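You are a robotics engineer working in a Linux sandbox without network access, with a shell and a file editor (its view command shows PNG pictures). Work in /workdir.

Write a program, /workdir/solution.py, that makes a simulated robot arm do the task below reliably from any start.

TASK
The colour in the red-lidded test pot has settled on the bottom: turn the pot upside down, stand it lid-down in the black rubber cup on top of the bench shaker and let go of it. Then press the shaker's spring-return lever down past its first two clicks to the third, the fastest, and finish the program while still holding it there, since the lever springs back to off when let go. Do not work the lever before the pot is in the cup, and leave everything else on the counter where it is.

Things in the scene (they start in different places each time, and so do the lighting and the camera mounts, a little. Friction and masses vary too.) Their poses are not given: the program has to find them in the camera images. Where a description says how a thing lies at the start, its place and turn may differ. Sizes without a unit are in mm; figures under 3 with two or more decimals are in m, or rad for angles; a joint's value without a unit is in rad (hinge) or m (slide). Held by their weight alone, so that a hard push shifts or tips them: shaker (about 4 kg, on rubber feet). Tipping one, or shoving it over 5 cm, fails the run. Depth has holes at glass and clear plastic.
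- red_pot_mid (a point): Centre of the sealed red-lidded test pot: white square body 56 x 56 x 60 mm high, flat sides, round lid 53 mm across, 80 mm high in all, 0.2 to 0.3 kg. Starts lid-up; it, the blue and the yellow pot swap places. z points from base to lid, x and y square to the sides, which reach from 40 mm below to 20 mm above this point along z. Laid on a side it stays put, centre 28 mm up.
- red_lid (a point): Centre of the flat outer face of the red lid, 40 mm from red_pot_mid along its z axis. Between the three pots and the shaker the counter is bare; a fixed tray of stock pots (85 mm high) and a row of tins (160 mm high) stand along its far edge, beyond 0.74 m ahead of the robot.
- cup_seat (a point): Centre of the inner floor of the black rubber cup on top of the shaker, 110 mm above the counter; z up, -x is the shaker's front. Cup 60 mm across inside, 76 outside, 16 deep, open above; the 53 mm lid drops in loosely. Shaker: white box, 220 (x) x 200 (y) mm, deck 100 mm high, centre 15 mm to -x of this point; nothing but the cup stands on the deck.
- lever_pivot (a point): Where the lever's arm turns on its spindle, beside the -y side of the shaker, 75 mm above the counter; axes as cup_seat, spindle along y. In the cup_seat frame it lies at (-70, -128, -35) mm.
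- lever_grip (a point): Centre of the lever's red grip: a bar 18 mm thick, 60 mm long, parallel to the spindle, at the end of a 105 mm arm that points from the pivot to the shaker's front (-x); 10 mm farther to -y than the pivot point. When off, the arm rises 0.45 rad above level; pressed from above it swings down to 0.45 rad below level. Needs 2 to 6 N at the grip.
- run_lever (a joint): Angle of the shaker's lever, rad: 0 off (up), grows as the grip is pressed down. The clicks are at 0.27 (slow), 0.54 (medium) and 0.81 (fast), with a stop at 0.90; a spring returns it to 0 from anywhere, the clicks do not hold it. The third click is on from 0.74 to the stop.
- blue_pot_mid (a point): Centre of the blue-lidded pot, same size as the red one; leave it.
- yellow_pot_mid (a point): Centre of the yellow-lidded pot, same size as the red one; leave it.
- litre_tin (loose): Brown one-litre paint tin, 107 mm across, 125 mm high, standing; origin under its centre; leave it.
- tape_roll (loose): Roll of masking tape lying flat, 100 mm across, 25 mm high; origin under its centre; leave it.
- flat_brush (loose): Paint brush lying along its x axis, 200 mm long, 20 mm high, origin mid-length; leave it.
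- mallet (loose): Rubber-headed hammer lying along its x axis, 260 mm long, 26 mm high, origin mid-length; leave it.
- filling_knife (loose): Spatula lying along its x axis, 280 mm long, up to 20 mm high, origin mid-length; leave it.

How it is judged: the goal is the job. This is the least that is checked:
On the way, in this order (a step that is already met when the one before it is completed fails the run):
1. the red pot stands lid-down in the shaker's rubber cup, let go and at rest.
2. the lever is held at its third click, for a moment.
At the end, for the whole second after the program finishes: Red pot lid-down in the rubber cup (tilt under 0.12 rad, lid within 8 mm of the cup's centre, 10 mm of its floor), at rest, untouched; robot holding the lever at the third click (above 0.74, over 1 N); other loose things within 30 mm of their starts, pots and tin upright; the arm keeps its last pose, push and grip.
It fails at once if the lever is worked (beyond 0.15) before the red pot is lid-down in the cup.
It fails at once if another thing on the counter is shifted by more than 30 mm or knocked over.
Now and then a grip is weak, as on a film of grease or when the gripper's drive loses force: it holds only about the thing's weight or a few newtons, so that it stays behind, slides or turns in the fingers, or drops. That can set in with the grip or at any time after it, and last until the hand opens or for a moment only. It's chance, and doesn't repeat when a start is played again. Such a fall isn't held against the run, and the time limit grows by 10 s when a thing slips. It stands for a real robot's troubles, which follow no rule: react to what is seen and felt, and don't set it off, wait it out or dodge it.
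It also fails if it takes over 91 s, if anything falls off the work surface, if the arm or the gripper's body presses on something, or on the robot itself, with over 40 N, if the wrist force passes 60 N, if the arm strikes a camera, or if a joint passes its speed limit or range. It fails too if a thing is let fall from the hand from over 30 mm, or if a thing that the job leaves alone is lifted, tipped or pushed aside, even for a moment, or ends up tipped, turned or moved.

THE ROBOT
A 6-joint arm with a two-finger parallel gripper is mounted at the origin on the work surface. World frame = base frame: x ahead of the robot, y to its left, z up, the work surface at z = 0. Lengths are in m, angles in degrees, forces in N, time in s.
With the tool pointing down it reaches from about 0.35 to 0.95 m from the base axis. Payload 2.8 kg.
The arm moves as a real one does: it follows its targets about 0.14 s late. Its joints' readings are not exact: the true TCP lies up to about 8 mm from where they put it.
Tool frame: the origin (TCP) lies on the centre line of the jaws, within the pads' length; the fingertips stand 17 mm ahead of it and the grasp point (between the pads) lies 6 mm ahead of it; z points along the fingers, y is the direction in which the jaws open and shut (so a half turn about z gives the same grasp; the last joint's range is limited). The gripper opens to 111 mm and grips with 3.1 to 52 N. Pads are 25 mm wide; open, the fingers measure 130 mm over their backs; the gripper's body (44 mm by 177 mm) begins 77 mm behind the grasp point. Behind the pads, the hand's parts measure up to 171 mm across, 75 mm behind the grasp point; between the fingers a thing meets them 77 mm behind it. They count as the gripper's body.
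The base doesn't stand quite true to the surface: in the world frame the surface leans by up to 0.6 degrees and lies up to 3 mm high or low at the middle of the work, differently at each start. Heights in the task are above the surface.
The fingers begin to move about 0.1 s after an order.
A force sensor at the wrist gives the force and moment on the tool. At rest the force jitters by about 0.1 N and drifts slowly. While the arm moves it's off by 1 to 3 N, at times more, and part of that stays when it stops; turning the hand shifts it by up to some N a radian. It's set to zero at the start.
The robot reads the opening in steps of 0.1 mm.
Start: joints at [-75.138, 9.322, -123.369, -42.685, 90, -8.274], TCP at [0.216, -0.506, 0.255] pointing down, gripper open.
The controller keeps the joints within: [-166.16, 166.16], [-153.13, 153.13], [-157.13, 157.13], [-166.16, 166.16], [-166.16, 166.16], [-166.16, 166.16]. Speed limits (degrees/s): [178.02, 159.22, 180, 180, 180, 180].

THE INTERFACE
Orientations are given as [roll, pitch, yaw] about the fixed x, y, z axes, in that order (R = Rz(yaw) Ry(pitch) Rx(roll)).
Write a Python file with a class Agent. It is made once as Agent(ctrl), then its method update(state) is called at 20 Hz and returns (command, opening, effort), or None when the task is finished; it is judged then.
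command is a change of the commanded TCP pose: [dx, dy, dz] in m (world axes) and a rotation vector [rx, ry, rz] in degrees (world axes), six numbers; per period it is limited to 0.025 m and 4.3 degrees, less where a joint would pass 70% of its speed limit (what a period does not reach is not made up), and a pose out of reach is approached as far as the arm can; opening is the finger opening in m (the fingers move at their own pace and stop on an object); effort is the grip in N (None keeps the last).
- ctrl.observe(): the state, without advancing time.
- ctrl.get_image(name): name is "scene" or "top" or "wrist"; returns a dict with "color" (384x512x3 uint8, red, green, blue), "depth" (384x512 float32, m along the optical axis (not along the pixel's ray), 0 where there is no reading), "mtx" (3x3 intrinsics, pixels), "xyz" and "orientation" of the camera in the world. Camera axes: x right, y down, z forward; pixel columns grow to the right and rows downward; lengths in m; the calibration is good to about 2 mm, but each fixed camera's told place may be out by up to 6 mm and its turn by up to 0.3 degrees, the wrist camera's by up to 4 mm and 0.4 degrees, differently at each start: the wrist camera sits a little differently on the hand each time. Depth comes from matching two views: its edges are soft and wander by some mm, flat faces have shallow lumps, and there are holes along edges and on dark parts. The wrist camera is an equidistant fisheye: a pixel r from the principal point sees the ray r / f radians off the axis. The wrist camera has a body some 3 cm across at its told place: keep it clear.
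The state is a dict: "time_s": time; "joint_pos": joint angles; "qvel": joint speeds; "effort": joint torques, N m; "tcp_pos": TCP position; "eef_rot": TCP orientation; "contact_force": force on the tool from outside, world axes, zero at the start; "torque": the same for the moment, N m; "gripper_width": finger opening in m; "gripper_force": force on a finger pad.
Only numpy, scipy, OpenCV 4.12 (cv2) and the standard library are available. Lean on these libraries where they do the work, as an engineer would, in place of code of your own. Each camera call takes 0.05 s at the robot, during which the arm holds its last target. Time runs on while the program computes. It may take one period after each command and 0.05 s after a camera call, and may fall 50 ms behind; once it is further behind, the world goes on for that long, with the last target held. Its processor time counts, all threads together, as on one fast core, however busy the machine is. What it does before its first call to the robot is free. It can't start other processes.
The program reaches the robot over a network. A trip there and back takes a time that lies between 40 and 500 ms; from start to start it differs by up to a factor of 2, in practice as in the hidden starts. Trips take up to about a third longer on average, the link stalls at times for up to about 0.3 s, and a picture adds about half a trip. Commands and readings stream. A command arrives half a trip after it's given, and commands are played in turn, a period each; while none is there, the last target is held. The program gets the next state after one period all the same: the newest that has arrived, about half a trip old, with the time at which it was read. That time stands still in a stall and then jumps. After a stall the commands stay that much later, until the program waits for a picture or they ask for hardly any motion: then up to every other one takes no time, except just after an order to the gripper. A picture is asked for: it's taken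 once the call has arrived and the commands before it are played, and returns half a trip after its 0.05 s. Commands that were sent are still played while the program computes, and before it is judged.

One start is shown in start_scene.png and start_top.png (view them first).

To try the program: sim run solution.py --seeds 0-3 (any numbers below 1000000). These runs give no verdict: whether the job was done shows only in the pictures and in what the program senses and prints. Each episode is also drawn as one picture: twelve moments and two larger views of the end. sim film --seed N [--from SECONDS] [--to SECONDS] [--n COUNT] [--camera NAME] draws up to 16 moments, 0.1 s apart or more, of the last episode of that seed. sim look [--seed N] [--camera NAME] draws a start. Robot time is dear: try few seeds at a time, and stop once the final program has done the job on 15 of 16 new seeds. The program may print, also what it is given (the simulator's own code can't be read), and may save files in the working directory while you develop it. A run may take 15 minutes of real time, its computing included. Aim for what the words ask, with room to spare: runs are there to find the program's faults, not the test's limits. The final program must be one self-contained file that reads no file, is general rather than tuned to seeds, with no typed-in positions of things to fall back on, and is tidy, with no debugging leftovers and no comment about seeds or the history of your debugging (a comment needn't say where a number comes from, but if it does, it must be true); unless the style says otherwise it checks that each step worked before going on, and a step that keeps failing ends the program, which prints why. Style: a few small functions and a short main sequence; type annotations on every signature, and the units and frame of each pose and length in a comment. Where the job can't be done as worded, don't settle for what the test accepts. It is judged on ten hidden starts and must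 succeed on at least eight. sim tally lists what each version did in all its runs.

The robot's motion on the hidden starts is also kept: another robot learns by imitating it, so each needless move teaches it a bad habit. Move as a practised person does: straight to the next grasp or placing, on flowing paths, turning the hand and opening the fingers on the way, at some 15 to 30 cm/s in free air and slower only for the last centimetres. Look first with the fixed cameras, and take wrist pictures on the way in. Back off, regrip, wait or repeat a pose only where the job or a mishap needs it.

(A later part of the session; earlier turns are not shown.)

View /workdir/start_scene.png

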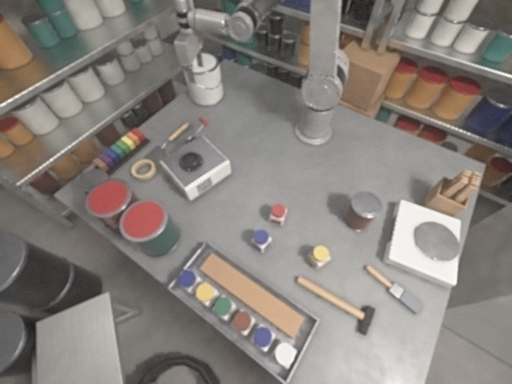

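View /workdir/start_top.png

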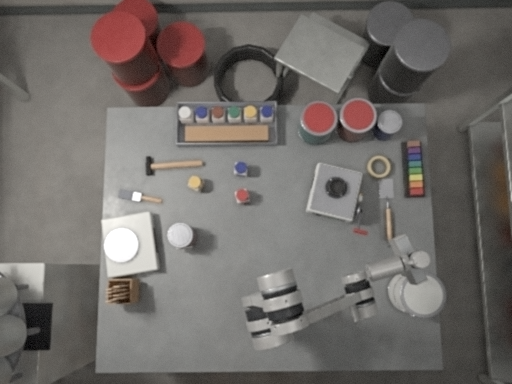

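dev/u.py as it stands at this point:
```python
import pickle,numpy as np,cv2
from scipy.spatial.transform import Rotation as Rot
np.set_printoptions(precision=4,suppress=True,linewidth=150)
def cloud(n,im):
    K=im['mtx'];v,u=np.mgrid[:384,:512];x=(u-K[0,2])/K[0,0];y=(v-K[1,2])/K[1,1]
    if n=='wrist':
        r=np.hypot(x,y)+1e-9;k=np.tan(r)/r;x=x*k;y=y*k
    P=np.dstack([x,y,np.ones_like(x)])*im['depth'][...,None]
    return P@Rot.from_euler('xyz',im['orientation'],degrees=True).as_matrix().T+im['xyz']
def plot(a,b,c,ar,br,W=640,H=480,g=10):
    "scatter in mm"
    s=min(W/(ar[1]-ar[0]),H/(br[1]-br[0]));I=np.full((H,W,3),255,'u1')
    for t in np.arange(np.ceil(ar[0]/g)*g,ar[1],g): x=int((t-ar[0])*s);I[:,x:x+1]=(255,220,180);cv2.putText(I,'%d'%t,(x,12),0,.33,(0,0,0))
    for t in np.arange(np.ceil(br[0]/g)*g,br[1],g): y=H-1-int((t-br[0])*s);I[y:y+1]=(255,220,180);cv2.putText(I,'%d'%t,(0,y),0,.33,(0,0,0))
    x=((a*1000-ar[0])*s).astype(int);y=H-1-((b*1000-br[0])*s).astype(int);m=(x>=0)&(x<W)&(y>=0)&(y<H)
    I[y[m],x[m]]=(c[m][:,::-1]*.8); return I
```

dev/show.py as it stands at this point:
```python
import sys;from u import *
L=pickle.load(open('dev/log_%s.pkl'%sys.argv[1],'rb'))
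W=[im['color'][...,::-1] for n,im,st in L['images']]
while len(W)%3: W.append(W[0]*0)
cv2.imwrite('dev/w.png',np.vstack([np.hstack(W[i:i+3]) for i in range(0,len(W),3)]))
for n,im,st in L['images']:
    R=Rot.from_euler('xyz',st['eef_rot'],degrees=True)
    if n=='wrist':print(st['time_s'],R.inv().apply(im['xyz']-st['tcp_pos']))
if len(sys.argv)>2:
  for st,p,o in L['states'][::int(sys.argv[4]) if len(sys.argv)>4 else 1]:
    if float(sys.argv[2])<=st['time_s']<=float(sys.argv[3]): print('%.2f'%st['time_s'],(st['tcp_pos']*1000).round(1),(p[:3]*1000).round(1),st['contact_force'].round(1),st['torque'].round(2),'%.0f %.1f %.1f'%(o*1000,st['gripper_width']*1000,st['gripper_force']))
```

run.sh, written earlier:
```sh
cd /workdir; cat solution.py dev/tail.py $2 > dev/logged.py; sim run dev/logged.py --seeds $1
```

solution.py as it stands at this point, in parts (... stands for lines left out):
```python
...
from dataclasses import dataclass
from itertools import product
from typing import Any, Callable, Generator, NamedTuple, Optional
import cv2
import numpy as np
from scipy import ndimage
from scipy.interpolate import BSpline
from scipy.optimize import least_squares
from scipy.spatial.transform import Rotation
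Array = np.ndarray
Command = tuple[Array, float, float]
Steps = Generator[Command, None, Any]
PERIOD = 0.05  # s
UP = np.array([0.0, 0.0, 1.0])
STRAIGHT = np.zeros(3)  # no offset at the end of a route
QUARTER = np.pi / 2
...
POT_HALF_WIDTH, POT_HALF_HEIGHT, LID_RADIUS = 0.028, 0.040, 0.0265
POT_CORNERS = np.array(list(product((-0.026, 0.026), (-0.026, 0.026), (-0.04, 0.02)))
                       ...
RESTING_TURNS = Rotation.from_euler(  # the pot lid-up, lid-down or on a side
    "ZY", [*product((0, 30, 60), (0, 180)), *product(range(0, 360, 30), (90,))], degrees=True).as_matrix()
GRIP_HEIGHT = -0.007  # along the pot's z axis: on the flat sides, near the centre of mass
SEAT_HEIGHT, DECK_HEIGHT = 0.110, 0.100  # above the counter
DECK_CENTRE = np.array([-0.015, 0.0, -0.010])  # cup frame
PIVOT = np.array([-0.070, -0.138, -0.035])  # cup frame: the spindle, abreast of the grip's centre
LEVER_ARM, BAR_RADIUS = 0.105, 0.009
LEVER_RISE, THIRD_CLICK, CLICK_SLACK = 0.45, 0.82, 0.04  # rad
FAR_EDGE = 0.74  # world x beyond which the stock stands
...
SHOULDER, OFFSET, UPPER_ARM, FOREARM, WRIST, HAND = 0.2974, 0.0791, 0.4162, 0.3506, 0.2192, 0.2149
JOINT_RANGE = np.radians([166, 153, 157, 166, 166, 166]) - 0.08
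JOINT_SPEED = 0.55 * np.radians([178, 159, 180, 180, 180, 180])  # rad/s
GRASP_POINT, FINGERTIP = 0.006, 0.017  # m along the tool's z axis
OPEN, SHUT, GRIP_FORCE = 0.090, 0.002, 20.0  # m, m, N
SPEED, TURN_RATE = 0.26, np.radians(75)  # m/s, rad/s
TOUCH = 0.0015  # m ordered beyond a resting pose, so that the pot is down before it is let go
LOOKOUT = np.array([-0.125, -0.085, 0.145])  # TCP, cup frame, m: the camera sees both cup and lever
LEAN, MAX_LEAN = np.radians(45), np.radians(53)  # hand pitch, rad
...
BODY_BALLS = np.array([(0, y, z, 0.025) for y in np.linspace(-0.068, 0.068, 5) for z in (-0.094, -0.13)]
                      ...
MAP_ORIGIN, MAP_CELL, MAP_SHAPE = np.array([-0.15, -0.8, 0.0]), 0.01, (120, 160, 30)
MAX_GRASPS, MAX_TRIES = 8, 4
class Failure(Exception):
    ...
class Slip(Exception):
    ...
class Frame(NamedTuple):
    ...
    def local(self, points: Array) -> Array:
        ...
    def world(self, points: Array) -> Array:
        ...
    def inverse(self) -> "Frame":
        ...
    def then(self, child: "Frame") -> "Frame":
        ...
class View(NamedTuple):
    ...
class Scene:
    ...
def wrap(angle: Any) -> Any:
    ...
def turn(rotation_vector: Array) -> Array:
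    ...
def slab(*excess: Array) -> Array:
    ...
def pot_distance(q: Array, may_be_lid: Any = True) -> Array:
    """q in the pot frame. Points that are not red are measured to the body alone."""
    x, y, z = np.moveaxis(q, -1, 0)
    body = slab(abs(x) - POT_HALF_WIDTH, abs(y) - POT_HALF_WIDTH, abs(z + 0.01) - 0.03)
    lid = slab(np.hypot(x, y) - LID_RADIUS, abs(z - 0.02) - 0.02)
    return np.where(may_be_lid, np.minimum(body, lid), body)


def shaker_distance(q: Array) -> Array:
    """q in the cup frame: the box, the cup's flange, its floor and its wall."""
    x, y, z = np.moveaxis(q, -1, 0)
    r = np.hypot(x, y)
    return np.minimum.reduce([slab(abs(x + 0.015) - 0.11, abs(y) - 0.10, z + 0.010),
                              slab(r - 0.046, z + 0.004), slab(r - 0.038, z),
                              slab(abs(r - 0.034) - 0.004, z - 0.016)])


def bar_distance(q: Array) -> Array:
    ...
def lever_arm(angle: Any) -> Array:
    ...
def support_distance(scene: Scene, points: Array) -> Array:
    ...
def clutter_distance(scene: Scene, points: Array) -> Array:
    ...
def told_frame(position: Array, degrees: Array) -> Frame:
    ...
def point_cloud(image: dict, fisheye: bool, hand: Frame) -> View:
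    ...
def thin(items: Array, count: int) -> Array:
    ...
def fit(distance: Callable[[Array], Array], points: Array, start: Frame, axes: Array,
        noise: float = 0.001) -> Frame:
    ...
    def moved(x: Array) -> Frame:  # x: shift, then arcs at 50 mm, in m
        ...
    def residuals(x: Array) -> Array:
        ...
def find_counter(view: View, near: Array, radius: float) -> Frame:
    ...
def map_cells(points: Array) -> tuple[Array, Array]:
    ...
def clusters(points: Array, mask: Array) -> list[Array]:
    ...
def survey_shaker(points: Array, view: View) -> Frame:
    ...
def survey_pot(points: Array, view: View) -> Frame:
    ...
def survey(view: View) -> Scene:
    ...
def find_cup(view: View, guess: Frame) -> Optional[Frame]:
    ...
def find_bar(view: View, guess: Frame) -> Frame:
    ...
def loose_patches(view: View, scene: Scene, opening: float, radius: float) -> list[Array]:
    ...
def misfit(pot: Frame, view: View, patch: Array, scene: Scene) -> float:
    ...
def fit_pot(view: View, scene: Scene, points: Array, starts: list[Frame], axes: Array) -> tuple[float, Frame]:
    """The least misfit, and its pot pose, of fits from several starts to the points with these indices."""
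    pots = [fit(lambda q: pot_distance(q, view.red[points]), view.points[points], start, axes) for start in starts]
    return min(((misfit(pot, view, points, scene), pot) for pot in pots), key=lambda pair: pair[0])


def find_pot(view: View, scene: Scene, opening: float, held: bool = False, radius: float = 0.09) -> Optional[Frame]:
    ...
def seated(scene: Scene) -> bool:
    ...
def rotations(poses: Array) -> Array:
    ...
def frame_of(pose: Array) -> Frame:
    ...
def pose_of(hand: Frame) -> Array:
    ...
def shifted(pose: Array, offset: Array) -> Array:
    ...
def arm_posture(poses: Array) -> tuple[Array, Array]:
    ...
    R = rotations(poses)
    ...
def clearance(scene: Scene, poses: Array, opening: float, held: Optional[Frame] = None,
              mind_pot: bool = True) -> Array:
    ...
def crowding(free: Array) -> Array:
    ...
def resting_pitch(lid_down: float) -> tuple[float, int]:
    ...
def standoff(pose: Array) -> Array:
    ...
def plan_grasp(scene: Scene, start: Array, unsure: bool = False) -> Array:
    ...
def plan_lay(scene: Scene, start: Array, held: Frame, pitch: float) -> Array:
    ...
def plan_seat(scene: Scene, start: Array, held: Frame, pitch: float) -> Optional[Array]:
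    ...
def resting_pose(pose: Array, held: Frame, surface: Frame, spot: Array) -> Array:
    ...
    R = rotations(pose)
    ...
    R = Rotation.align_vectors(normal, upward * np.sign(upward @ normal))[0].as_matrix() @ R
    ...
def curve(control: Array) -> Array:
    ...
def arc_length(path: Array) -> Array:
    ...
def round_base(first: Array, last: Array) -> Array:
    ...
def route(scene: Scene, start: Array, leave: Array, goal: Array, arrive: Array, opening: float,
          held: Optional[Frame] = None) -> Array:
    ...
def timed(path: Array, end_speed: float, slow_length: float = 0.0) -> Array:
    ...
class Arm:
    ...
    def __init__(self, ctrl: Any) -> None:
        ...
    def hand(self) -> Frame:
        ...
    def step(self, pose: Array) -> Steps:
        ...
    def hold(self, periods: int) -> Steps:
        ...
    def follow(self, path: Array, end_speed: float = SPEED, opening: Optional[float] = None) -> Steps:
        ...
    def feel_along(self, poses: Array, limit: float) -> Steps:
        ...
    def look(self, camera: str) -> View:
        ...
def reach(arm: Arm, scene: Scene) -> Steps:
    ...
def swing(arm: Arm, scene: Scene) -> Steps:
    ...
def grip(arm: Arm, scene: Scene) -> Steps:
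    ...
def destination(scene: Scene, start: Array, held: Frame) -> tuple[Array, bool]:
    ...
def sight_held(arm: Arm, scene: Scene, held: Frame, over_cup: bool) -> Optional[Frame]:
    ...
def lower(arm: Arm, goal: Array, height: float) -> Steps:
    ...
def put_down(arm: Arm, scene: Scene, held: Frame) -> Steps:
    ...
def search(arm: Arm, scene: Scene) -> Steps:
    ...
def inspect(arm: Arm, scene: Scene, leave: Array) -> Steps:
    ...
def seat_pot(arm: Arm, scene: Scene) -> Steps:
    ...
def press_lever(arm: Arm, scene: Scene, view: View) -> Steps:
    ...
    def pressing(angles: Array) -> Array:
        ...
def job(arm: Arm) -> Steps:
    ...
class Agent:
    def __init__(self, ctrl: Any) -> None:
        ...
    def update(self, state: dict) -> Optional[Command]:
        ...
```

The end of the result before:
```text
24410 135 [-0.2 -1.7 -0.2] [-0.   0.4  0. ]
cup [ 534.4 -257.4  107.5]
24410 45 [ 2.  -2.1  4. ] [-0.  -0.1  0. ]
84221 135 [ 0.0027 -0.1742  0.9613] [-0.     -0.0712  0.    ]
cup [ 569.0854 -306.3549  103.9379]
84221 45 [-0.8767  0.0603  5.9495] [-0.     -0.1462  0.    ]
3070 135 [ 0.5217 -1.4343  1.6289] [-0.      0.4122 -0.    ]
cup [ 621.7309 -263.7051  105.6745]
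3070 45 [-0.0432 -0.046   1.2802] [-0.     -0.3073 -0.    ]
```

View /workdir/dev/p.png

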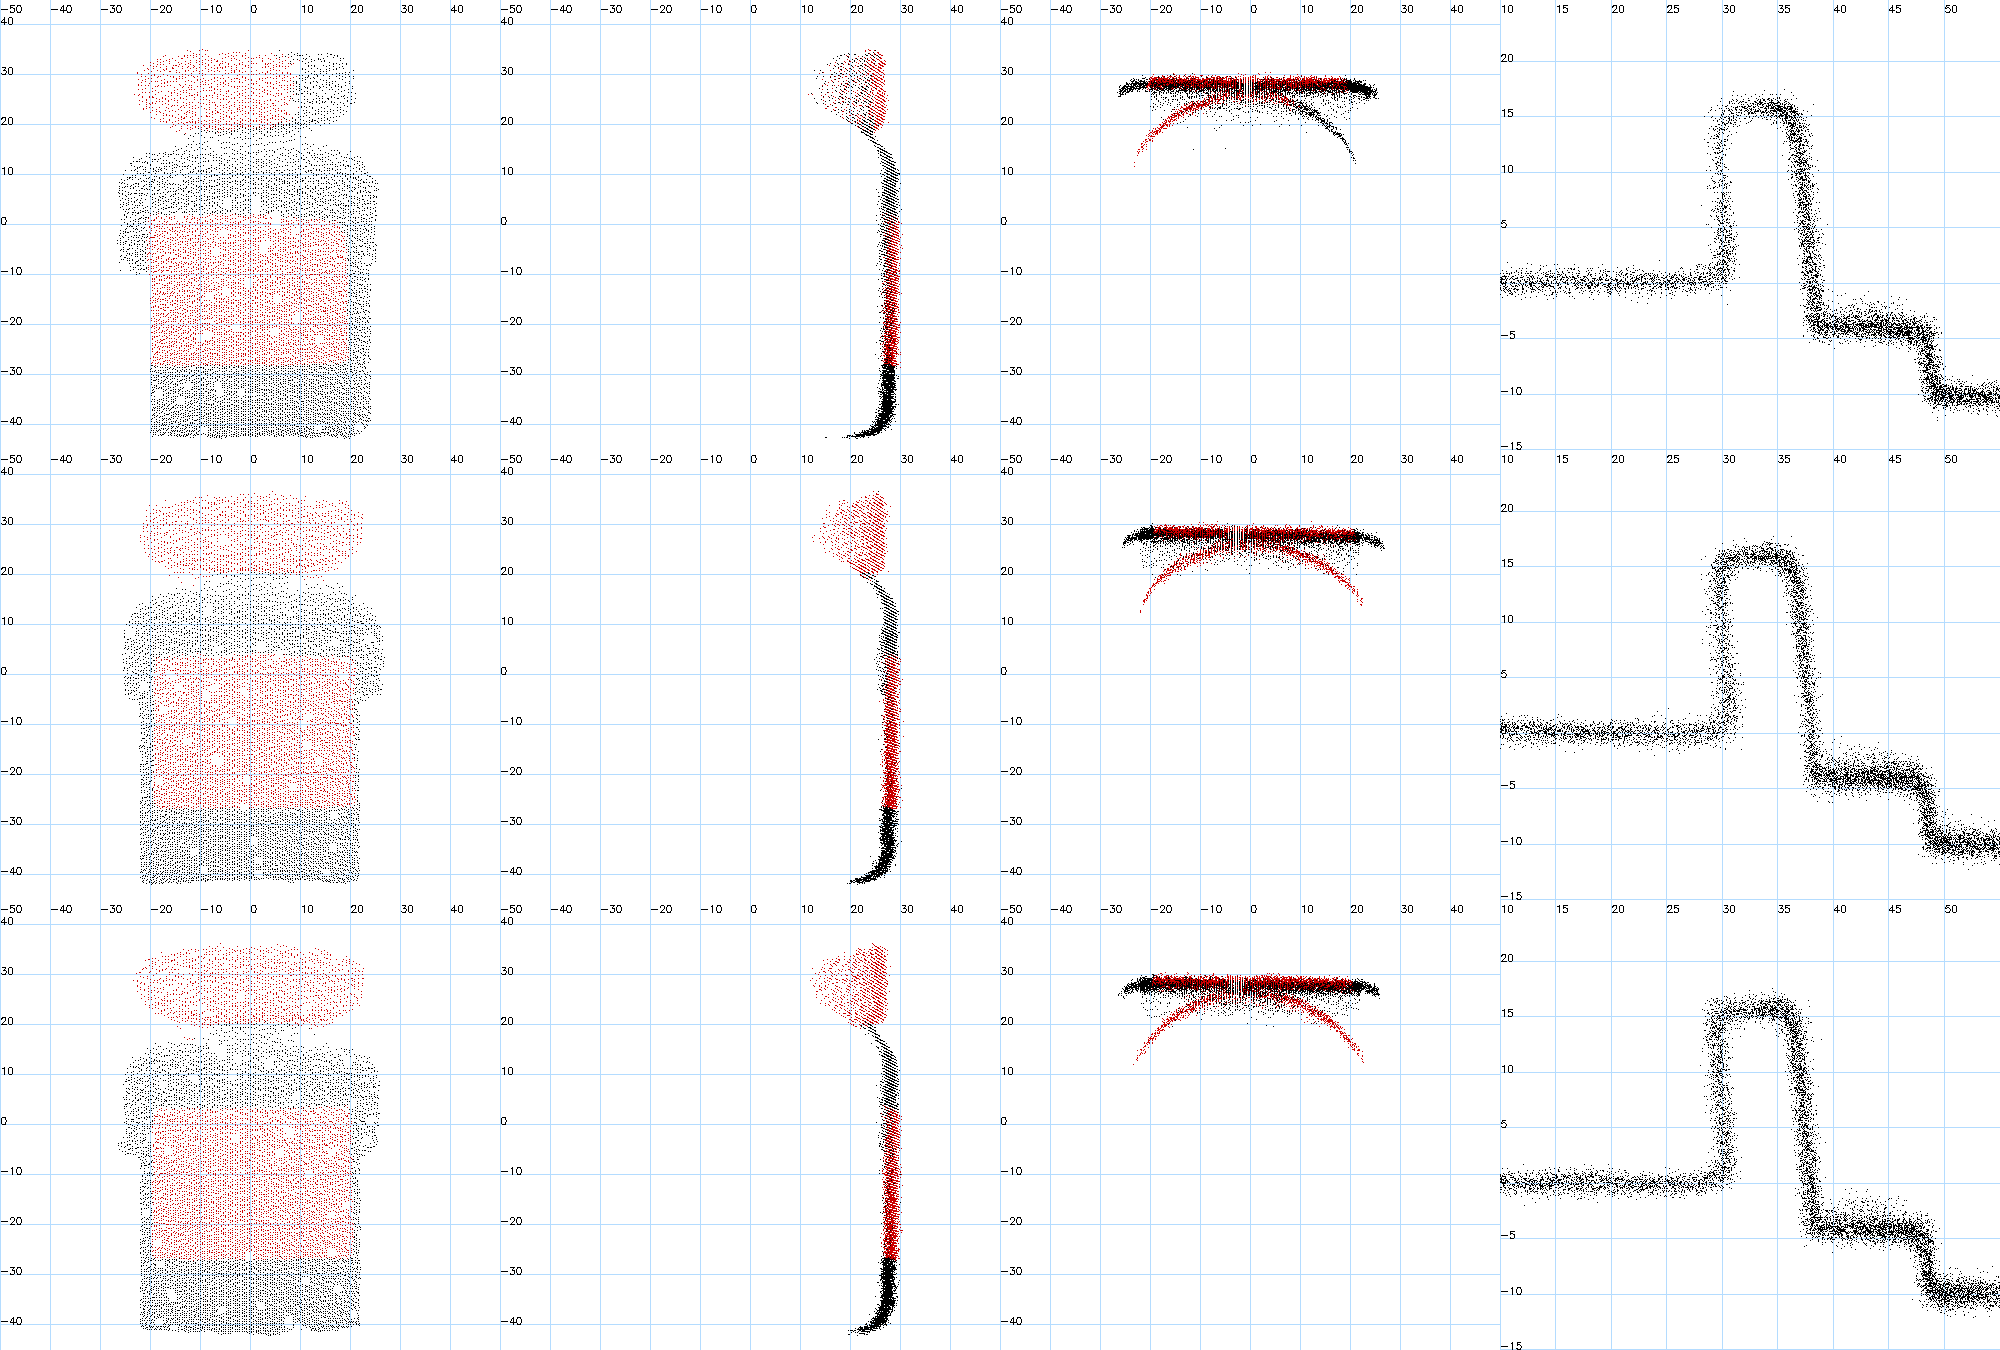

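```bash
cd /workdir && python3 - <<'E'
s=open('solution.py').read()
def rep(a,b):
    global s
    assert s.count(a)==1,(s.count(a),a); s=s.replace(a,b)
rep('''    body = slab(abs(x) - POT_HALF_WIDTH, abs(y) - POT_HALF_WIDTH, abs(z + 0.01) - 0.03)
''','''    edge = 0.005  # radius of the body's rounded edges
    body = slab(abs(x) - POT_HALF_WIDTH + edge, abs(y) - POT_HALF_WIDTH + edge, abs(z + 0.01) - 0.03 + edge) - edge
''')
rep("slab(r - 0.046, z + 0.004)","slab(r - 0.0485, z + 0.004)")
rep("fit(lambda q: pot_distance(q, view.red[points]), view","fit(pot_distance, view")
open('solution.py','w').write(s)
E
python3 dev/t2.py
cat > dev/fault.py <<'E'

# ---- development only: force a drop or a loose grip at a chosen moment of a chosen carry
import os
_plan=[l.split() for l in open('/workdir/dev/faults.txt') if l.strip()]
_B=Agent
class Agent(_B):
    def __init__(s,c):
        super().__init__(c)
        L=open('/workdir/dev/faults.txt').read().split('\n'); w=L[0].split()
        s.carry,s.when,s.kind=int(w[0]),int(w[1]),w[2]; s.n=0; s.k=0; s.was=False; print('FAULT',w)
    def update(s,st):
        r=super().update(st)
        if s.arm.holding and not s.was: s.n+=1; s.k=0
        s.was=s.arm.holding; s.k+=1
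        if r is not None and s.was and s.n==s.carry and s.k>=s.when:
            if s.k==s.when: print('%.2f fault on'%st['time_s'],np.round(s.arm.pose,3))
            if s.kind=='drop' and s.k<s.when+8: return r[0],0.064,r[2]
            if s.kind=='weak': return r[0],r[1],3.1
        return r
E
echo "2 22 drop" > dev/faults.txt; bash dev/run.sh 4 dev/fault.py; echo "1 20 drop" > dev/faults.txt; bash dev/run.sh 5 dev/fault.py
```

```text
24410 135 [-0.4 -1.8 -0.4] [-0.   0.2 -0. ]
cup [ 534.3 -257.2  107.5]
24410 45 [ 0.7 -3.2  2.8] [-0.  -0.3 -0. ]
84221 135 [-0.2646  0.1531  0.6908] [-0.     -0.0885  0.    ]
cup [ 569.1685 -306.0256  103.9293]
84221 45 [-1.1599  0.0638  5.6735] [-0.     -0.2288 -0.    ]
3070 135 [0.2178 1.4651 1.3219] [-0.      0.2942 -0.    ]
cup [ 621.599  -264.012   105.6617]
3070 45 [-0.3902 -0.0623  0.9165] [-0.     -0.3619 -0.    ]
seed 4: ran (40.98 s, 0.33 s of it while the program computed)
  peaks (forces smoothed over 0.04 s; joint_speed as a share of its limit): {'wrist_N': 20.14, 'joint_speed': 0.55}
  printed:
    FAULT ['2', '22', 'drop']
     0.19 survey (83 ms) pot p=[555.1 154.8  39.1] z=[0. 0. 1.] yaw=72.2 cup p=[ 606.7 -232.   110. ] z=[0. 0. 1.] yaw=4.8
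     0.19 plan_grasp (19 ms) [556.4 158.8  36.3] [-107.8    0.   -45. ]
     0.19 route (0 ms) len 0.852 zmax 0.255
     4.38 misfit (0 ms) 0.013333333333333334
     4.38 find_pot (11 ms) p=[561.2 147.   37.9] z=[0.016 0.007 1.   ] yaw=76.5
     4.38 plan_grasp (19 ms) [562.2 151.1  35.1] [-103.5   -0.8  -45.6]
     4.38 route (0 ms) len 0.115 zmax 0.139
     6.88 destination (5 ms) [505.2  82.3  31.6] [-104.6   -0.3   44.4] False
     6.88 route (3 ms) len 0.125 zmax 0.075
     8.68 misfit (0 ms) 0.0
     8.68 find_pot (19 ms) p=[502.9  78.7  58.2] z=[-0.254 -0.967  0.03 ] yaw=54.1
    10.24 plan_grasp (18 ms) [506.3  88.6  29.6] [-104.6   -0.9  -45.2]
    10.24 route (0 ms) len 0.023 zmax 0.037
    12.53 destination (4 ms) [ 608.5 -235.9  161.2] [-65.2   0.   45. ] True
    12.53 route (7 ms) len 0.463 zmax 0.217
    13.59 fault on [ 0.55  -0.008  0.19  -1.623 -0.011 -0.325]
    the pot slipped out of the fingers
    15.88 find_cup (19 ms) p=[ 602.2 -228.   104.9] z=[0.018 0.001 1.   ] yaw=4.8
    15.88 misfit (4 ms) 0.027131782945736434
    15.88 find_pot (31 ms) p=[560.4  40.9  34.8] z=[0.007 0.013 1.   ] yaw=145.4
    15.88 plan_grasp (19 ms) [557.9  37.4  32.1] [ 55.4  -0.1 -44.2]
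    15.88 route (0 ms) len 0.214 zmax 0.290
    18.53 misfit (3 ms) 0.009259259259259259
    18.53 find_pot (15 ms) p=[562.   44.3  37.6] z=[0.027 0.006 1.   ] yaw=144.4
    18.53 plan_grasp (19 ms) [559.5  40.8  34.9] [ 54.4   1.1 -43.8]
    18.53 route (0 ms) len 0.110 zmax 0.135
    20.86 destination (5 ms) [499.3  24.2  31.4] [54.4  0.9 45.7] False
    20.86 route (0 ms) len 0.101 zmax 0.074
    22.64 misfit (4 ms) 0.0017035775127768314
    22.64 find_pot (20 ms) p=[501.4  27.5  58.3] z=[0.582 0.813 0.012] yaw=144.4
    24.18 plan_grasp (17 ms) [497.2  21.2  31.7] [54.4  0.4  1. ]
    24.18 route (4 ms) len 0.019 zmax 0.039
    25.93 destination (3 ms) [467.2  10.2  32.3] [68.4  0.7  0.9] False
    25.93 route (3 ms) len 0.075 zmax 0.074
    26.82 misfit (0 ms) 0.0
    26.82 find_pot (11 ms) p=[472.5  18.4  61.2] z=[ 0.378  0.925 -0.033] yaw=157.8
    28.25 plan_grasp (17 ms) [466.9   5.7  30.1] [ 68.4   0.9 -44.3]
    28.25 route (0 ms) len 0.017 zmax 0.039
    29.93 destination (3 ms) [ 606.1 -225.   156.1] [44.8  0.7 45.8] True
    29.93 route (4 ms) len 0.396 zmax 0.213
    32.15 find_cup (16 ms) p=[ 601.7 -228.8  106.3] z=[0.017 0.005 1.   ] yaw=4.8
    32.15 misfit (0 ms) 0.0016722408026755853
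    32.15 find_pot (16 ms) p=[ 598.4 -229.8  188.8] z=[-0.022  0.014 -1.   ] yaw=134.4
    33.80 route (1 ms) len 0.268 zmax 0.260
    35.42 find_cup (23 ms) p=[ 604.8 -223.6  104.2] z=[ 0.018 -0.001  1.   ] yaw=4.8
    35.42 misfit (0 ms) 0.0
    35.42 find_pot (12 ms) p=[ 604.  -223.9  144.1] z=[-0.018  0.001 -1.   ] yaw=133.5
    35.42 find_bar (4 ms) p=[ 452.2 -375.3  117.2] z=[ 0.018 -0.001  1.   ] yaw=4.8
    38.50 find_bar (4 ms) p=[ 451.4 -376.    29.9] z=[ 0.018 -0.001  1.   ] yaw=4.8
    39.36 find_bar (4 ms) p=[ 450.9 -376.3   31.5] z=[ 0.018 -0.001  1.   ] yaw=4.8
    done: the pot is in the cup and the lever is held at 0.85 rad
    log 23257
seed 4 drawn, picture: /workdir/pics/film_6_4.png
1 run
seed 5: ran (25.18 s, 0.53 s of it while the program computed)
  peaks (forces smoothed over 0.04 s; joint_speed as a share of its limit): {'wrist_N': 46.25, 'joint_speed': 0.55}
  printed:
    FAULT ['1', '20', 'drop']
     0.12 survey (72 ms) pot p=[566.2 225.3  40.2] z=[0. 0. 1.] yaw=81.8 cup p=[ 521.7 -264.4  110. ] z=[0. 0. 1.] yaw=-18.8
     0.12 plan_grasp (19 ms) [566.8 229.5  37.4] [-98.2   0.  -45. ]
     0.12 route (4 ms) len 0.927 zmax 0.255
     4.78 misfit (3 ms) 0.003861003861003861
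     4.78 find_pot (15 ms) p=[563.3 219.9  37.8] z=[-0.001  0.003  1.   ] yaw=82.2
     4.78 plan_grasp (19 ms) [563.9 224.1  35. ] [-97.8   0.1 -45.2]
     4.78 route (0 ms) len 0.115 zmax 0.140
     7.10 destination (5 ms) [582.9  62.6  30. ] [-92.7   0.   44.9] False
     7.10 route (3 ms) len 0.193 zmax 0.074
    8.05 fault on [ 5.790e-01  1.350e-01  7.300e-02 -1.657e+00  1.000e-03  8.800e-02]
    the pot slipped out of the fingers
    10.91 find_cup (3 ms) None
    10.91 misfit (0 ms) 1.302325581395349
    10.91 misfit (0 ms) 0.9346846846846846
    10.91 misfit (4 ms) 0.5615373437954083
    10.91 misfit (0 ms) 0.9346846846846846
    10.91 misfit (0 ms) 0.5523732687911792
    10.91 misfit (0 ms) 0.9346846846846846
    10.91 misfit (0 ms) 0.5620661645251809
    10.91 misfit (0 ms) 0.5358038450821956
    10.91 misfit (0 ms) 0.2754556882463859
    10.91 misfit (0 ms) 0.2754556882463859
    10.91 misfit (0 ms) 0.2512718600953895
    10.91 misfit (3 ms) 0.22884841363102232
    10.91 misfit (0 ms) 0.21716070909619295
    10.91 misfit (0 ms) 0.4510939510939511
    10.91 misfit (0 ms) 0.060810810810810814
    10.91 misfit (0 ms) 0.006756756756756757
    10.91 misfit (0 ms) 0.006756756756756757
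    10.91 misfit (0 ms) 0.006756756756756757
    10.91 misfit (0 ms) 0.006756756756756757
    10.91 misfit (0 ms) 1.302325581395349
    10.91 misfit (0 ms) 0.003875968992248062
    10.91 find_pot (167 ms) p=[599.5  57.3  18.7] z=[ 0.134 -0.991 -0.016] yaw=145.3
    10.91 plan_grasp (19 ms) [598.1  68.4  23.2] [-82.3  -1.  -44.1]
    10.91 route (4 ms) len 0.163 zmax 0.280
    12.60 misfit (0 ms) 0.0018552875695732839
    12.60 find_pot (11 ms) p=[602.6  54.4  24.7] z=[ 0.128 -0.992 -0.01 ] yaw=137.2
    12.60 plan_grasp (15 ms) [601.2  65.5  29.1] [-82.6  -0.5 -44.4]
    12.60 route (4 ms) len 0.107 zmax 0.126
    14.93 destination (1 ms) [ 523.9 -268.   161.2] [-58.8   0.   45. ] True
    14.93 route (7 ms) len 0.468 zmax 0.217
    17.33 find_cup (20 ms) p=[ 510.9 -255.1   99.1] z=[ 0.014 -0.006  1.   ] yaw=-18.8
    17.33 misfit (0 ms) 0.0
    17.33 find_pot (15 ms) p=[ 519.5 -258.6  206.7] z=[ 0.006 -0.01  -1.   ] yaw=120.8
    19.16 route (0 ms) len 0.254 zmax 0.249
    20.77 find_cup (15 ms) p=[ 516.3 -256.6   98.1] z=[ 0.01  -0.013  1.   ] yaw=-18.8
    20.77 misfit (0 ms) 0.0
    20.77 find_pot (8 ms) p=[ 514.4 -257.5  138.4] z=[-0.008  0.011 -1.   ] yaw=119.5
    20.77 find_bar (3 ms) p=[ 312.6 -330.8  109.7] z=[ 0.01  -0.013  1.   ] yaw=-18.8
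    23.56 find_bar (4 ms) p=[ 313.5 -324.6   26.4] z=[ 0.01  -0.013  1.   ] yaw=-18.8
    done: the pot is in the cup and the lever is held at 0.84 rad
    log 80399
seed 5 drawn, picture: /workdir/pics/film_7_5.png
1 run
```

```bash
cd /workdir && cat > dev/peaks.py <<'E'
import sys;from u import *
L=pickle.load(open('dev/log_%s.pkl'%sys.argv[1],'rb'))
for st,p,o in L['states']:
    if np.linalg.norm(st['contact_force'])>float(sys.argv[2]): print('%.2f'%st['time_s'],(st['tcp_pos']*1000).round(1),(p[:3]*1000).round(1),st['contact_force'].round(1),st['torque'].round(2),'%.0f %.1f %.1f'%(o*1000,st['gripper_width']*1000,st['gripper_force']))
E
python3 dev/peaks.py 23257 11; echo; python3 dev/peaks.py 80399 11; python3 dev/show.py 80399 8 10.5;  sim film --seed 5 --from 8.1 --to 10.4 --n 12
```

```text
28.16 [467.   7.  33.] [467.6   7.5  31.2] [-0.2  1.4 15.2] [-0.09  0.82  0.04] 90 55.9 20.0
28.20 [467.2   7.   33. ] [467.6   7.5  31.2] [-1.9  1.2 19.8] [0.06 1.47 0.05] 90 55.9 20.0
28.25 [467.3   7.   33. ] [467.6   7.5  31.3] [-1.8  1.1 20.2] [0.09 1.62 0.05] 90 55.9 20.0
37.17 [ 449.4 -384.8  143. ] [ 443.1 -384.1  118.7] [-9.7  0.5 10.9] [0.23 2.37 0.04] 2 2.0 5.5
37.21 [ 448.5 -385.1  140.3] [ 442.4 -384.1  115.3] [-8.5  0.6  9.6] [0.21 2.13 0.03] 2 2.0 4.9
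38.47 [ 441.  -383.7   63.9] [ 446.5 -383.6   59.7] [9.7 0.4 6.8] [ 0.15 -1.71  0.02] 2 2.0 3.4
38.50 [ 441.4 -383.7   62.3] [ 446.5 -383.6   59.7] [10.6  2.1  7.6] [ 0.46 -1.91  0.04] 2 2.0 3.8
38.83 [ 442.7 -383.7   58.4] [ 446.4 -383.7   60. ] [8.9 2.2 8.1] [ 0.61 -1.53  0.04] 2 2.0 4.1
38.83 [ 442.7 -383.7   58.4] [ 446.2 -383.7   60.6] [8.9 2.2 8.1] [ 0.61 -1.53  0.04] 2 2.0 4.1
38.96 [ 442.7 -383.7   58.4] [ 445.9 -383.7   61.4] [8.7 2.2 7.8] [ 0.63 -1.5   0.04] 2 2.0 4.1
39.00 [ 442.7 -383.7   58.4] [ 445.6 -383.7   62.4] [8.6 2.3 8.1] [ 0.63 -1.48  0.04] 2 2.0 4.1
39.03 [ 442.7 -383.7   58.4] [ 445.2 -383.8   63.4] [8.8 2.5 8.1] [ 0.63 -1.49  0.05] 2 2.0 4.1
39.11 [ 442.7 -383.7   58.4] [ 445.  -383.8   64.1] [8.7 2.5 8.2] [ 0.64 -1.49  0.04] 2 2.0 4.1
39.16 [ 442.7 -383.7   58.4] [ 444.8 -383.8   64.6] [8.6 2.6 8. ] [ 0.63 -1.49  0.05] 2 2.0 4.1
39.18 [ 442.7 -383.7   58.4] [ 444.8 -383.8   64.8] [8.6 2.4 8. ] [ 0.64 -1.49  0.04] 2 2.0 4.1
39.26 [ 442.7 -383.7   58.4] [ 444.8 -383.8   64.8] [8.8 2.4 8.1] [ 0.63 -1.49  0.04] 2 2.0 4.1
39.30 [ 442.7 -383.7   58.4] [ 444.8 -383.8   64.8] [8.8 2.4 8.1] [ 0.63 -1.49  0.04] 2 2.0 4.1

8.87 [580.2  73.9  70.8] [582.9  62.6  60. ] [-1.9  0.1 14.7] [1.66 0.17 0.26] 0 49.9 10.4
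8.92 [581.8  69.3  70.7] [582.9  62.6  60. ] [-3.8  0.5 21.9] [2.73 0.34 0.49] 90 43.9 15.2
8.95 [582.9  66.9  70.5] [582.9  62.6  60. ] [-5.6  1.2 28.5] [3.69 0.56 0.71] 90 40.1 19.2
9.02 [584.7  64.4  70.1] [582.9  62.6  60. ] [-9.2  2.6 41.7] [5.89 0.98 1.24] 90 38.1 25.5
9.07 [585.6  63.8  69.9] [582.9  62.6  60. ] [-12.5   1.1  51.2] [7.03 1.44 1.7 ] 90 38.1 30.2
9.12 [586.   63.3  69.4] [582.9  62.6  60. ] [-7.   0.9 43.8] [ 5.84 -0.24  1.09] 90 38.4 38.9
9.16 [586.3  63.1  69.2] [582.9  62.6  60. ] [-5.4 -0.5 41.9] [ 5.36 -0.63  0.83] 90 38.7 31.5
9.19 [586.4  63.1  69.2] [582.9  62.6  60.1] [-7.5 -0.1 42.6] [ 5.57 -0.26  1.07] 90 40.1 21.0
9.27 [586.4  63.5  69.4] [582.9  62.6  60.6] [-8.7  2.8 44.6] [ 6.26 -0.33  1.33] 90 47.1 21.7
9.31 [586.5  63.8  69.6] [582.9  62.6  61.9] [-7.6  4.5 44.4] [ 6.5  -0.61  1.23] 90 52.0 21.4
9.36 [586.6  63.9  69.8] [582.9  62.6  64.2] [-5.3  5.6 44. ] [ 6.63 -1.04  1.04] 90 58.0 21.1
9.42 [586.7  64.   69.9] [582.9  62.6  68.2] [-2.8  6.  43. ] [ 6.54 -1.49  0.75] 90 65.1 20.3
9.47 [586.7  64.   69.9] [582.9  62.6  74.2] [-0.9  6.1 40.5] [ 6.22 -1.81  0.5 ] 90 71.3 19.2
9.51 [586.7  64.   69.9] [582.9  62.6  82.5] [ 0.5  5.1 37.2] [ 5.68 -1.93  0.27] 90 76.4 17.5
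9.55 [586.6  64.   69.8] [582.9  62.6  93.2] [ 2.   4.9 35.6] [ 5.4  -2.17  0.08] 90 81.5 16.8
9.61 [586.3  64.1  69.4] [582.9  62.6 106. ] [ 3.9  5.6 37.8] [ 5.76 -2.64 -0.11] 90 87.3 17.8
9.65 [586.   64.2  69.4] [582.9  62.6 119. ] [ 4.5  4.8 35.5] [ 5.37 -2.56 -0.16] 90 88.9 16.7
9.72 [584.4  64.3  70.4] [582.9  62.7 132. ] [ 2.3  2.4 19.3] [ 2.8  -1.29 -0.03] 90 89.7 9.2
22.32 [ 306.7 -338.5  135.8] [ 300.8 -335.2  111.4] [-11.5   4.4  11.4] [1.03 2.31 0.07] 2 2.0 5.6
22.37 [ 305.8 -338.2  133.1] [ 300.2 -335.   108. ] [-10.7   3.8  10.1] [0.91 2.04 0.06] 2 2.0 4.9
22.42 [ 304.9 -338.   130. ] [ 299.6 -334.7  104.5] [-8.4  3.4  8.4] [0.85 1.65 0.07] 2 2.0 4.0
0.1167 [ 0.08   -0.0025 -0.1459]
5.0333 [ 0.0807 -0.0022 -0.1456]
11.175 [ 0.0824 -0.0018 -0.1434]
12.8917 [ 0.0787 -0.0021 -0.1444]
17.6167 [ 0.0765 -0.004  -0.1481]
21.025 [ 0.0832 -0.0025 -0.1458]
23.825 [ 0.08   -0.0026 -0.1459]
8.05 [570.7 180.8  71.6] [578.9 135.1  73.3] [ 2.3  1.6 -3.2] [ 0.46 -0.1   0.04] 0 56.0 19.9
8.12 [571.7 171.9  70.7] [579.5 128.4  73.2] [ 1.6 -0.1 -3.3] [ 0.36 -0.07  0.02] 0 56.0 19.9
8.16 [572.4 166.3  70.3] [580.1 121.6  73.1] [ 1.   0.4 -3.1] [ 0.29 -0.08  0.01] 0 56.0 19.9
8.22 [573.6 158.6  70.6] [580.5 114.8  72.9] [ 0.9  0.4 -3.8] [ 0.18 -0.07 -0.  ] 0 56.0 19.9
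8.26 [574.7 153.1  71.3] [581.  108.   72.8] [ 1.6  1.3 -2.8] [ 0.13 -0.05 -0.  ] 0 56.0 19.9
8.31 [576.1 146.5  72.6] [581.4 101.2  72.6] [ 1.1  0.6 -2.5] [ 0.03 -0.05 -0.01] 0 56.0 19.9
8.37 [577.9 138.8  74.4] [581.7  94.3  72.3] [ 1.5 -0.1  0.4] [-0.05 -0.06 -0.03] 0 59.4 0.0
8.41 [578.9 133.2  75.1] [582.   87.5  71.9] [ 1.   0.1 -0.5] [-0.09 -0.07 -0.03] 0 62.1 0.0
8.47 [579.7 125.3  75.2] [582.3  80.9  71.1] [ 1.5 -0.5  0.7] [-0.14 -0.07 -0.05] 0 63.4 0.0
8.51 [580.1 119.7  75. ] [582.5  74.9  69.9] [ 0.4 -0.6  0.5] [-0.19 -0.03 -0.06] 0 63.8 0.0
8.57 [580.5 111.7  74.5] [582.7  69.8  68.3] [ 0.2  0.4 -0.4] [-0.37  0.27  0.07] 0 63.9 0.9
8.62 [581.9 104.8  75.3] [582.8  66.   66.2] [0.6 0.3 0.5] [-0.3  -0.02 -0.07] 0 64.0 0.0
8.66 [583.   99.   75.9] [582.9  63.5  63.5] [ 1.1 -1.3  0.8] [-0.32 -0.04 -0.08] 0 64.0 0.0
8.71 [583.   92.2  75.2] [582.9  62.7  61.1] [ 2.4 -2.5  0.7] [-0.39 -0.04 -0.1 ] 0 64.0 0.0
8.76 [581.6  85.7  73.5] [582.9  62.6  60.2] [ 2.3 -2.5  1.3] [-0.43 -0.04 -0.12] 0 61.3 0.0
8.81 [579.7  79.6  71.4] [582.9  62.6  60. ] [ 0.6 -1.9  0.2] [-0.47  0.02 -0.1 ] 0 56.4 0.1
8.87 [580.2  73.9  70.8] [582.9  62.6  60. ] [-1.9  0.1 14.7] [1.66 0.17 0.26] 0 49.9 10.4
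8.92 [581.8  69.3  70.7] [582.9  62.6  60. ] [-3.8  0.5 21.9] [2.73 0.34 0.49] 90 43.9 15.2
8.95 [582.9  66.9  70.5] [582.9  62.6  60. ] [-5.6  1.2 28.5] [3.69 0.56 0.71] 90 40.1 19.2
9.02 [584.7  64.4  70.1] [582.9  62.6  60. ] [-9.2  2.6 41.7] [5.89 0.98 1.24] 90 38.1 25.5
9.07 [585.6  63.8  69.9] [582.9  62.6  60. ] [-12.5   1.1  51.2] [7.03 1.44 1.7 ] 90 38.1 30.2
9.12 [586.   63.3  69.4] [582.9  62.6  60. ] [-7.   0.9 43.8] [ 5.84 -0.24  1.09] 90 38.4 38.9
9.16 [586.3  63.1  69.2] [582.9  62.6  60. ] [-5.4 -0.5 41.9] [ 5.36 -0.63  0.83] 90 38.7 31.5
9.19 [586.4  63.1  69.2] [582.9  62.6  60.1] [-7.5 -0.1 42.6] [ 5.57 -0.26  1.07] 90 40.1 21.0
9.27 [586.4  63.5  69.4] [582.9  62.6  60.6] [-8.7  2.8 44.6] [ 6.26 -0.33  1.33] 90 47.1 21.7
9.31 [586.5  63.8  69.6] [582.9  62.6  61.9] [-7.6  4.5 44.4] [ 6.5  -0.61  1.23] 90 52.0 21.4
9.36 [586.6  63.9  69.8] [582.9  62.6  64.2] [-5.3  5.6 44. ] [ 6.63 -1.04  1.04] 90 58.0 21.1
9.42 [586.7  64.   69.9] [582.9  62.6  68.2] [-2.8  6.  43. ] [ 6.54 -1.49  0.75] 90 65.1 20.3
9.47 [586.7  64.   69.9] [582.9  62.6  74.2] [-0.9  6.1 40.5] [ 6.22 -1.81  0.5 ] 90 71.3 19.2
9.51 [586.7  64.   69.9] [582.9  62.6  82.5] [ 0.5  5.1 37.2] [ 5.68 -1.93  0.27] 90 76.4 17.5
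9.55 [586.6  64.   69.8] [582.9  62.6  93.2] [ 2.   4.9 35.6] [ 5.4  -2.17  0.08] 90 81.5 16.8
9.61 [586.3  64.1  69.4] [582.9  62.6 106. ] [ 3.9  5.6 37.8] [ 5.76 -2.64 -0.11] 90 87.3 17.8
9.65 [586.   64.2  69.4] [582.9  62.6 119. ] [ 4.5  4.8 35.5] [ 5.37 -2.56 -0.16] 90 88.9 16.7
9.72 [584.4  64.3  70.4] [582.9  62.7 132. ] [ 2.3  2.4 19.3] [ 2.8  -1.29 -0.03] 90 89.7 9.2
9.77 [582.4  63.4  71.9] [582.9  62.7 145. ] [ 0.6 -2.1  3.6] [ 0.11 -0.14 -0.03] 90 90.0 1.6
9.81 [581.1  62.7  75.1] [582.9  62.8 158. ] [ 0.1 -3.2 -1. ] [-0.65  0.02 -0.11] 90 90.0 0.0
9.87 [581.1  62.7  84.6] [582.9  62.9 171. ] [ 0.6 -2.5 -0.5] [-0.61  0.01 -0.13] 90 90.0 0.0
9.91 [581.3  62.6  93.6] [582.9  63.  184. ] [ 0.6 -2.  -0.4] [-0.58 -0.01 -0.15] 90 90.0 0.0
9.96 [581.3  62.3 105.8] [582.8  63.2 197. ] [ 0.  -2.3 -0.4] [-0.58 -0.01 -0.14] 90 90.0 0.0
10.01 [580.9  61.9 118.6] [582.8  63.4 210. ] [ 0.7 -2.6  0.9] [-0.55 -0.02 -0.15] 90 90.0 0.0
10.07 [579.9  61.3 133.5] [582.7  63.7 223. ] [ 0.3 -2.8  0.6] [-0.55  0.02 -0.12] 90 90.0 0.0
10.12 [579.5  60.3 146.3] [582.7  64.1 236. ] [ 0.7 -2.3  0.4] [-0.55  0.02 -0.13] 90 90.0 0.0
10.17 [579.8  58.8 159.4] [582.6  64.6 248.5] [ 0.2 -2.8  0.8] [-0.55  0.   -0.14] 90 90.0 0.0
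10.21 [580.1  58.  170.2] [582.5  65.2 258. ] [ 0.8 -3.   0.1] [-0.56  0.   -0.13] 90 90.0 0.0
10.27 [580.3  57.4 185.1] [582.4  65.8 265. ] [ 0.4 -3.4 -0.9] [-0.54 -0.01 -0.13] 90 90.0 0.0
10.32 [580.3  57.2 197.8] [582.3  66.3 270.1] [ 0.  -1.9  0.1] [-0.53 -0.01 -0.12] 90 90.0 0.0
10.36 [580.3  57.1 208.2] [582.2  66.9 273.9] [ 0.1 -2.5  0.1] [-0.53 -0.01 -0.13] 90 90.0 0.0
10.42 [580.3  57.1 222.8] [582.1  67.4 276.6] [ 0.8 -2.   0.2] [-0.49 -0.01 -0.11] 90 90.0 0.0
10.47 [580.4  57.2 235. ] [582.   67.9 278.3] [ 0.9 -1.5  0.1] [-0.44 -0.02 -0.12] 90 90.0 0.0
picture: /workdir/pics/part_0_5.png
```

View /workdir/pics/part_0_5.png

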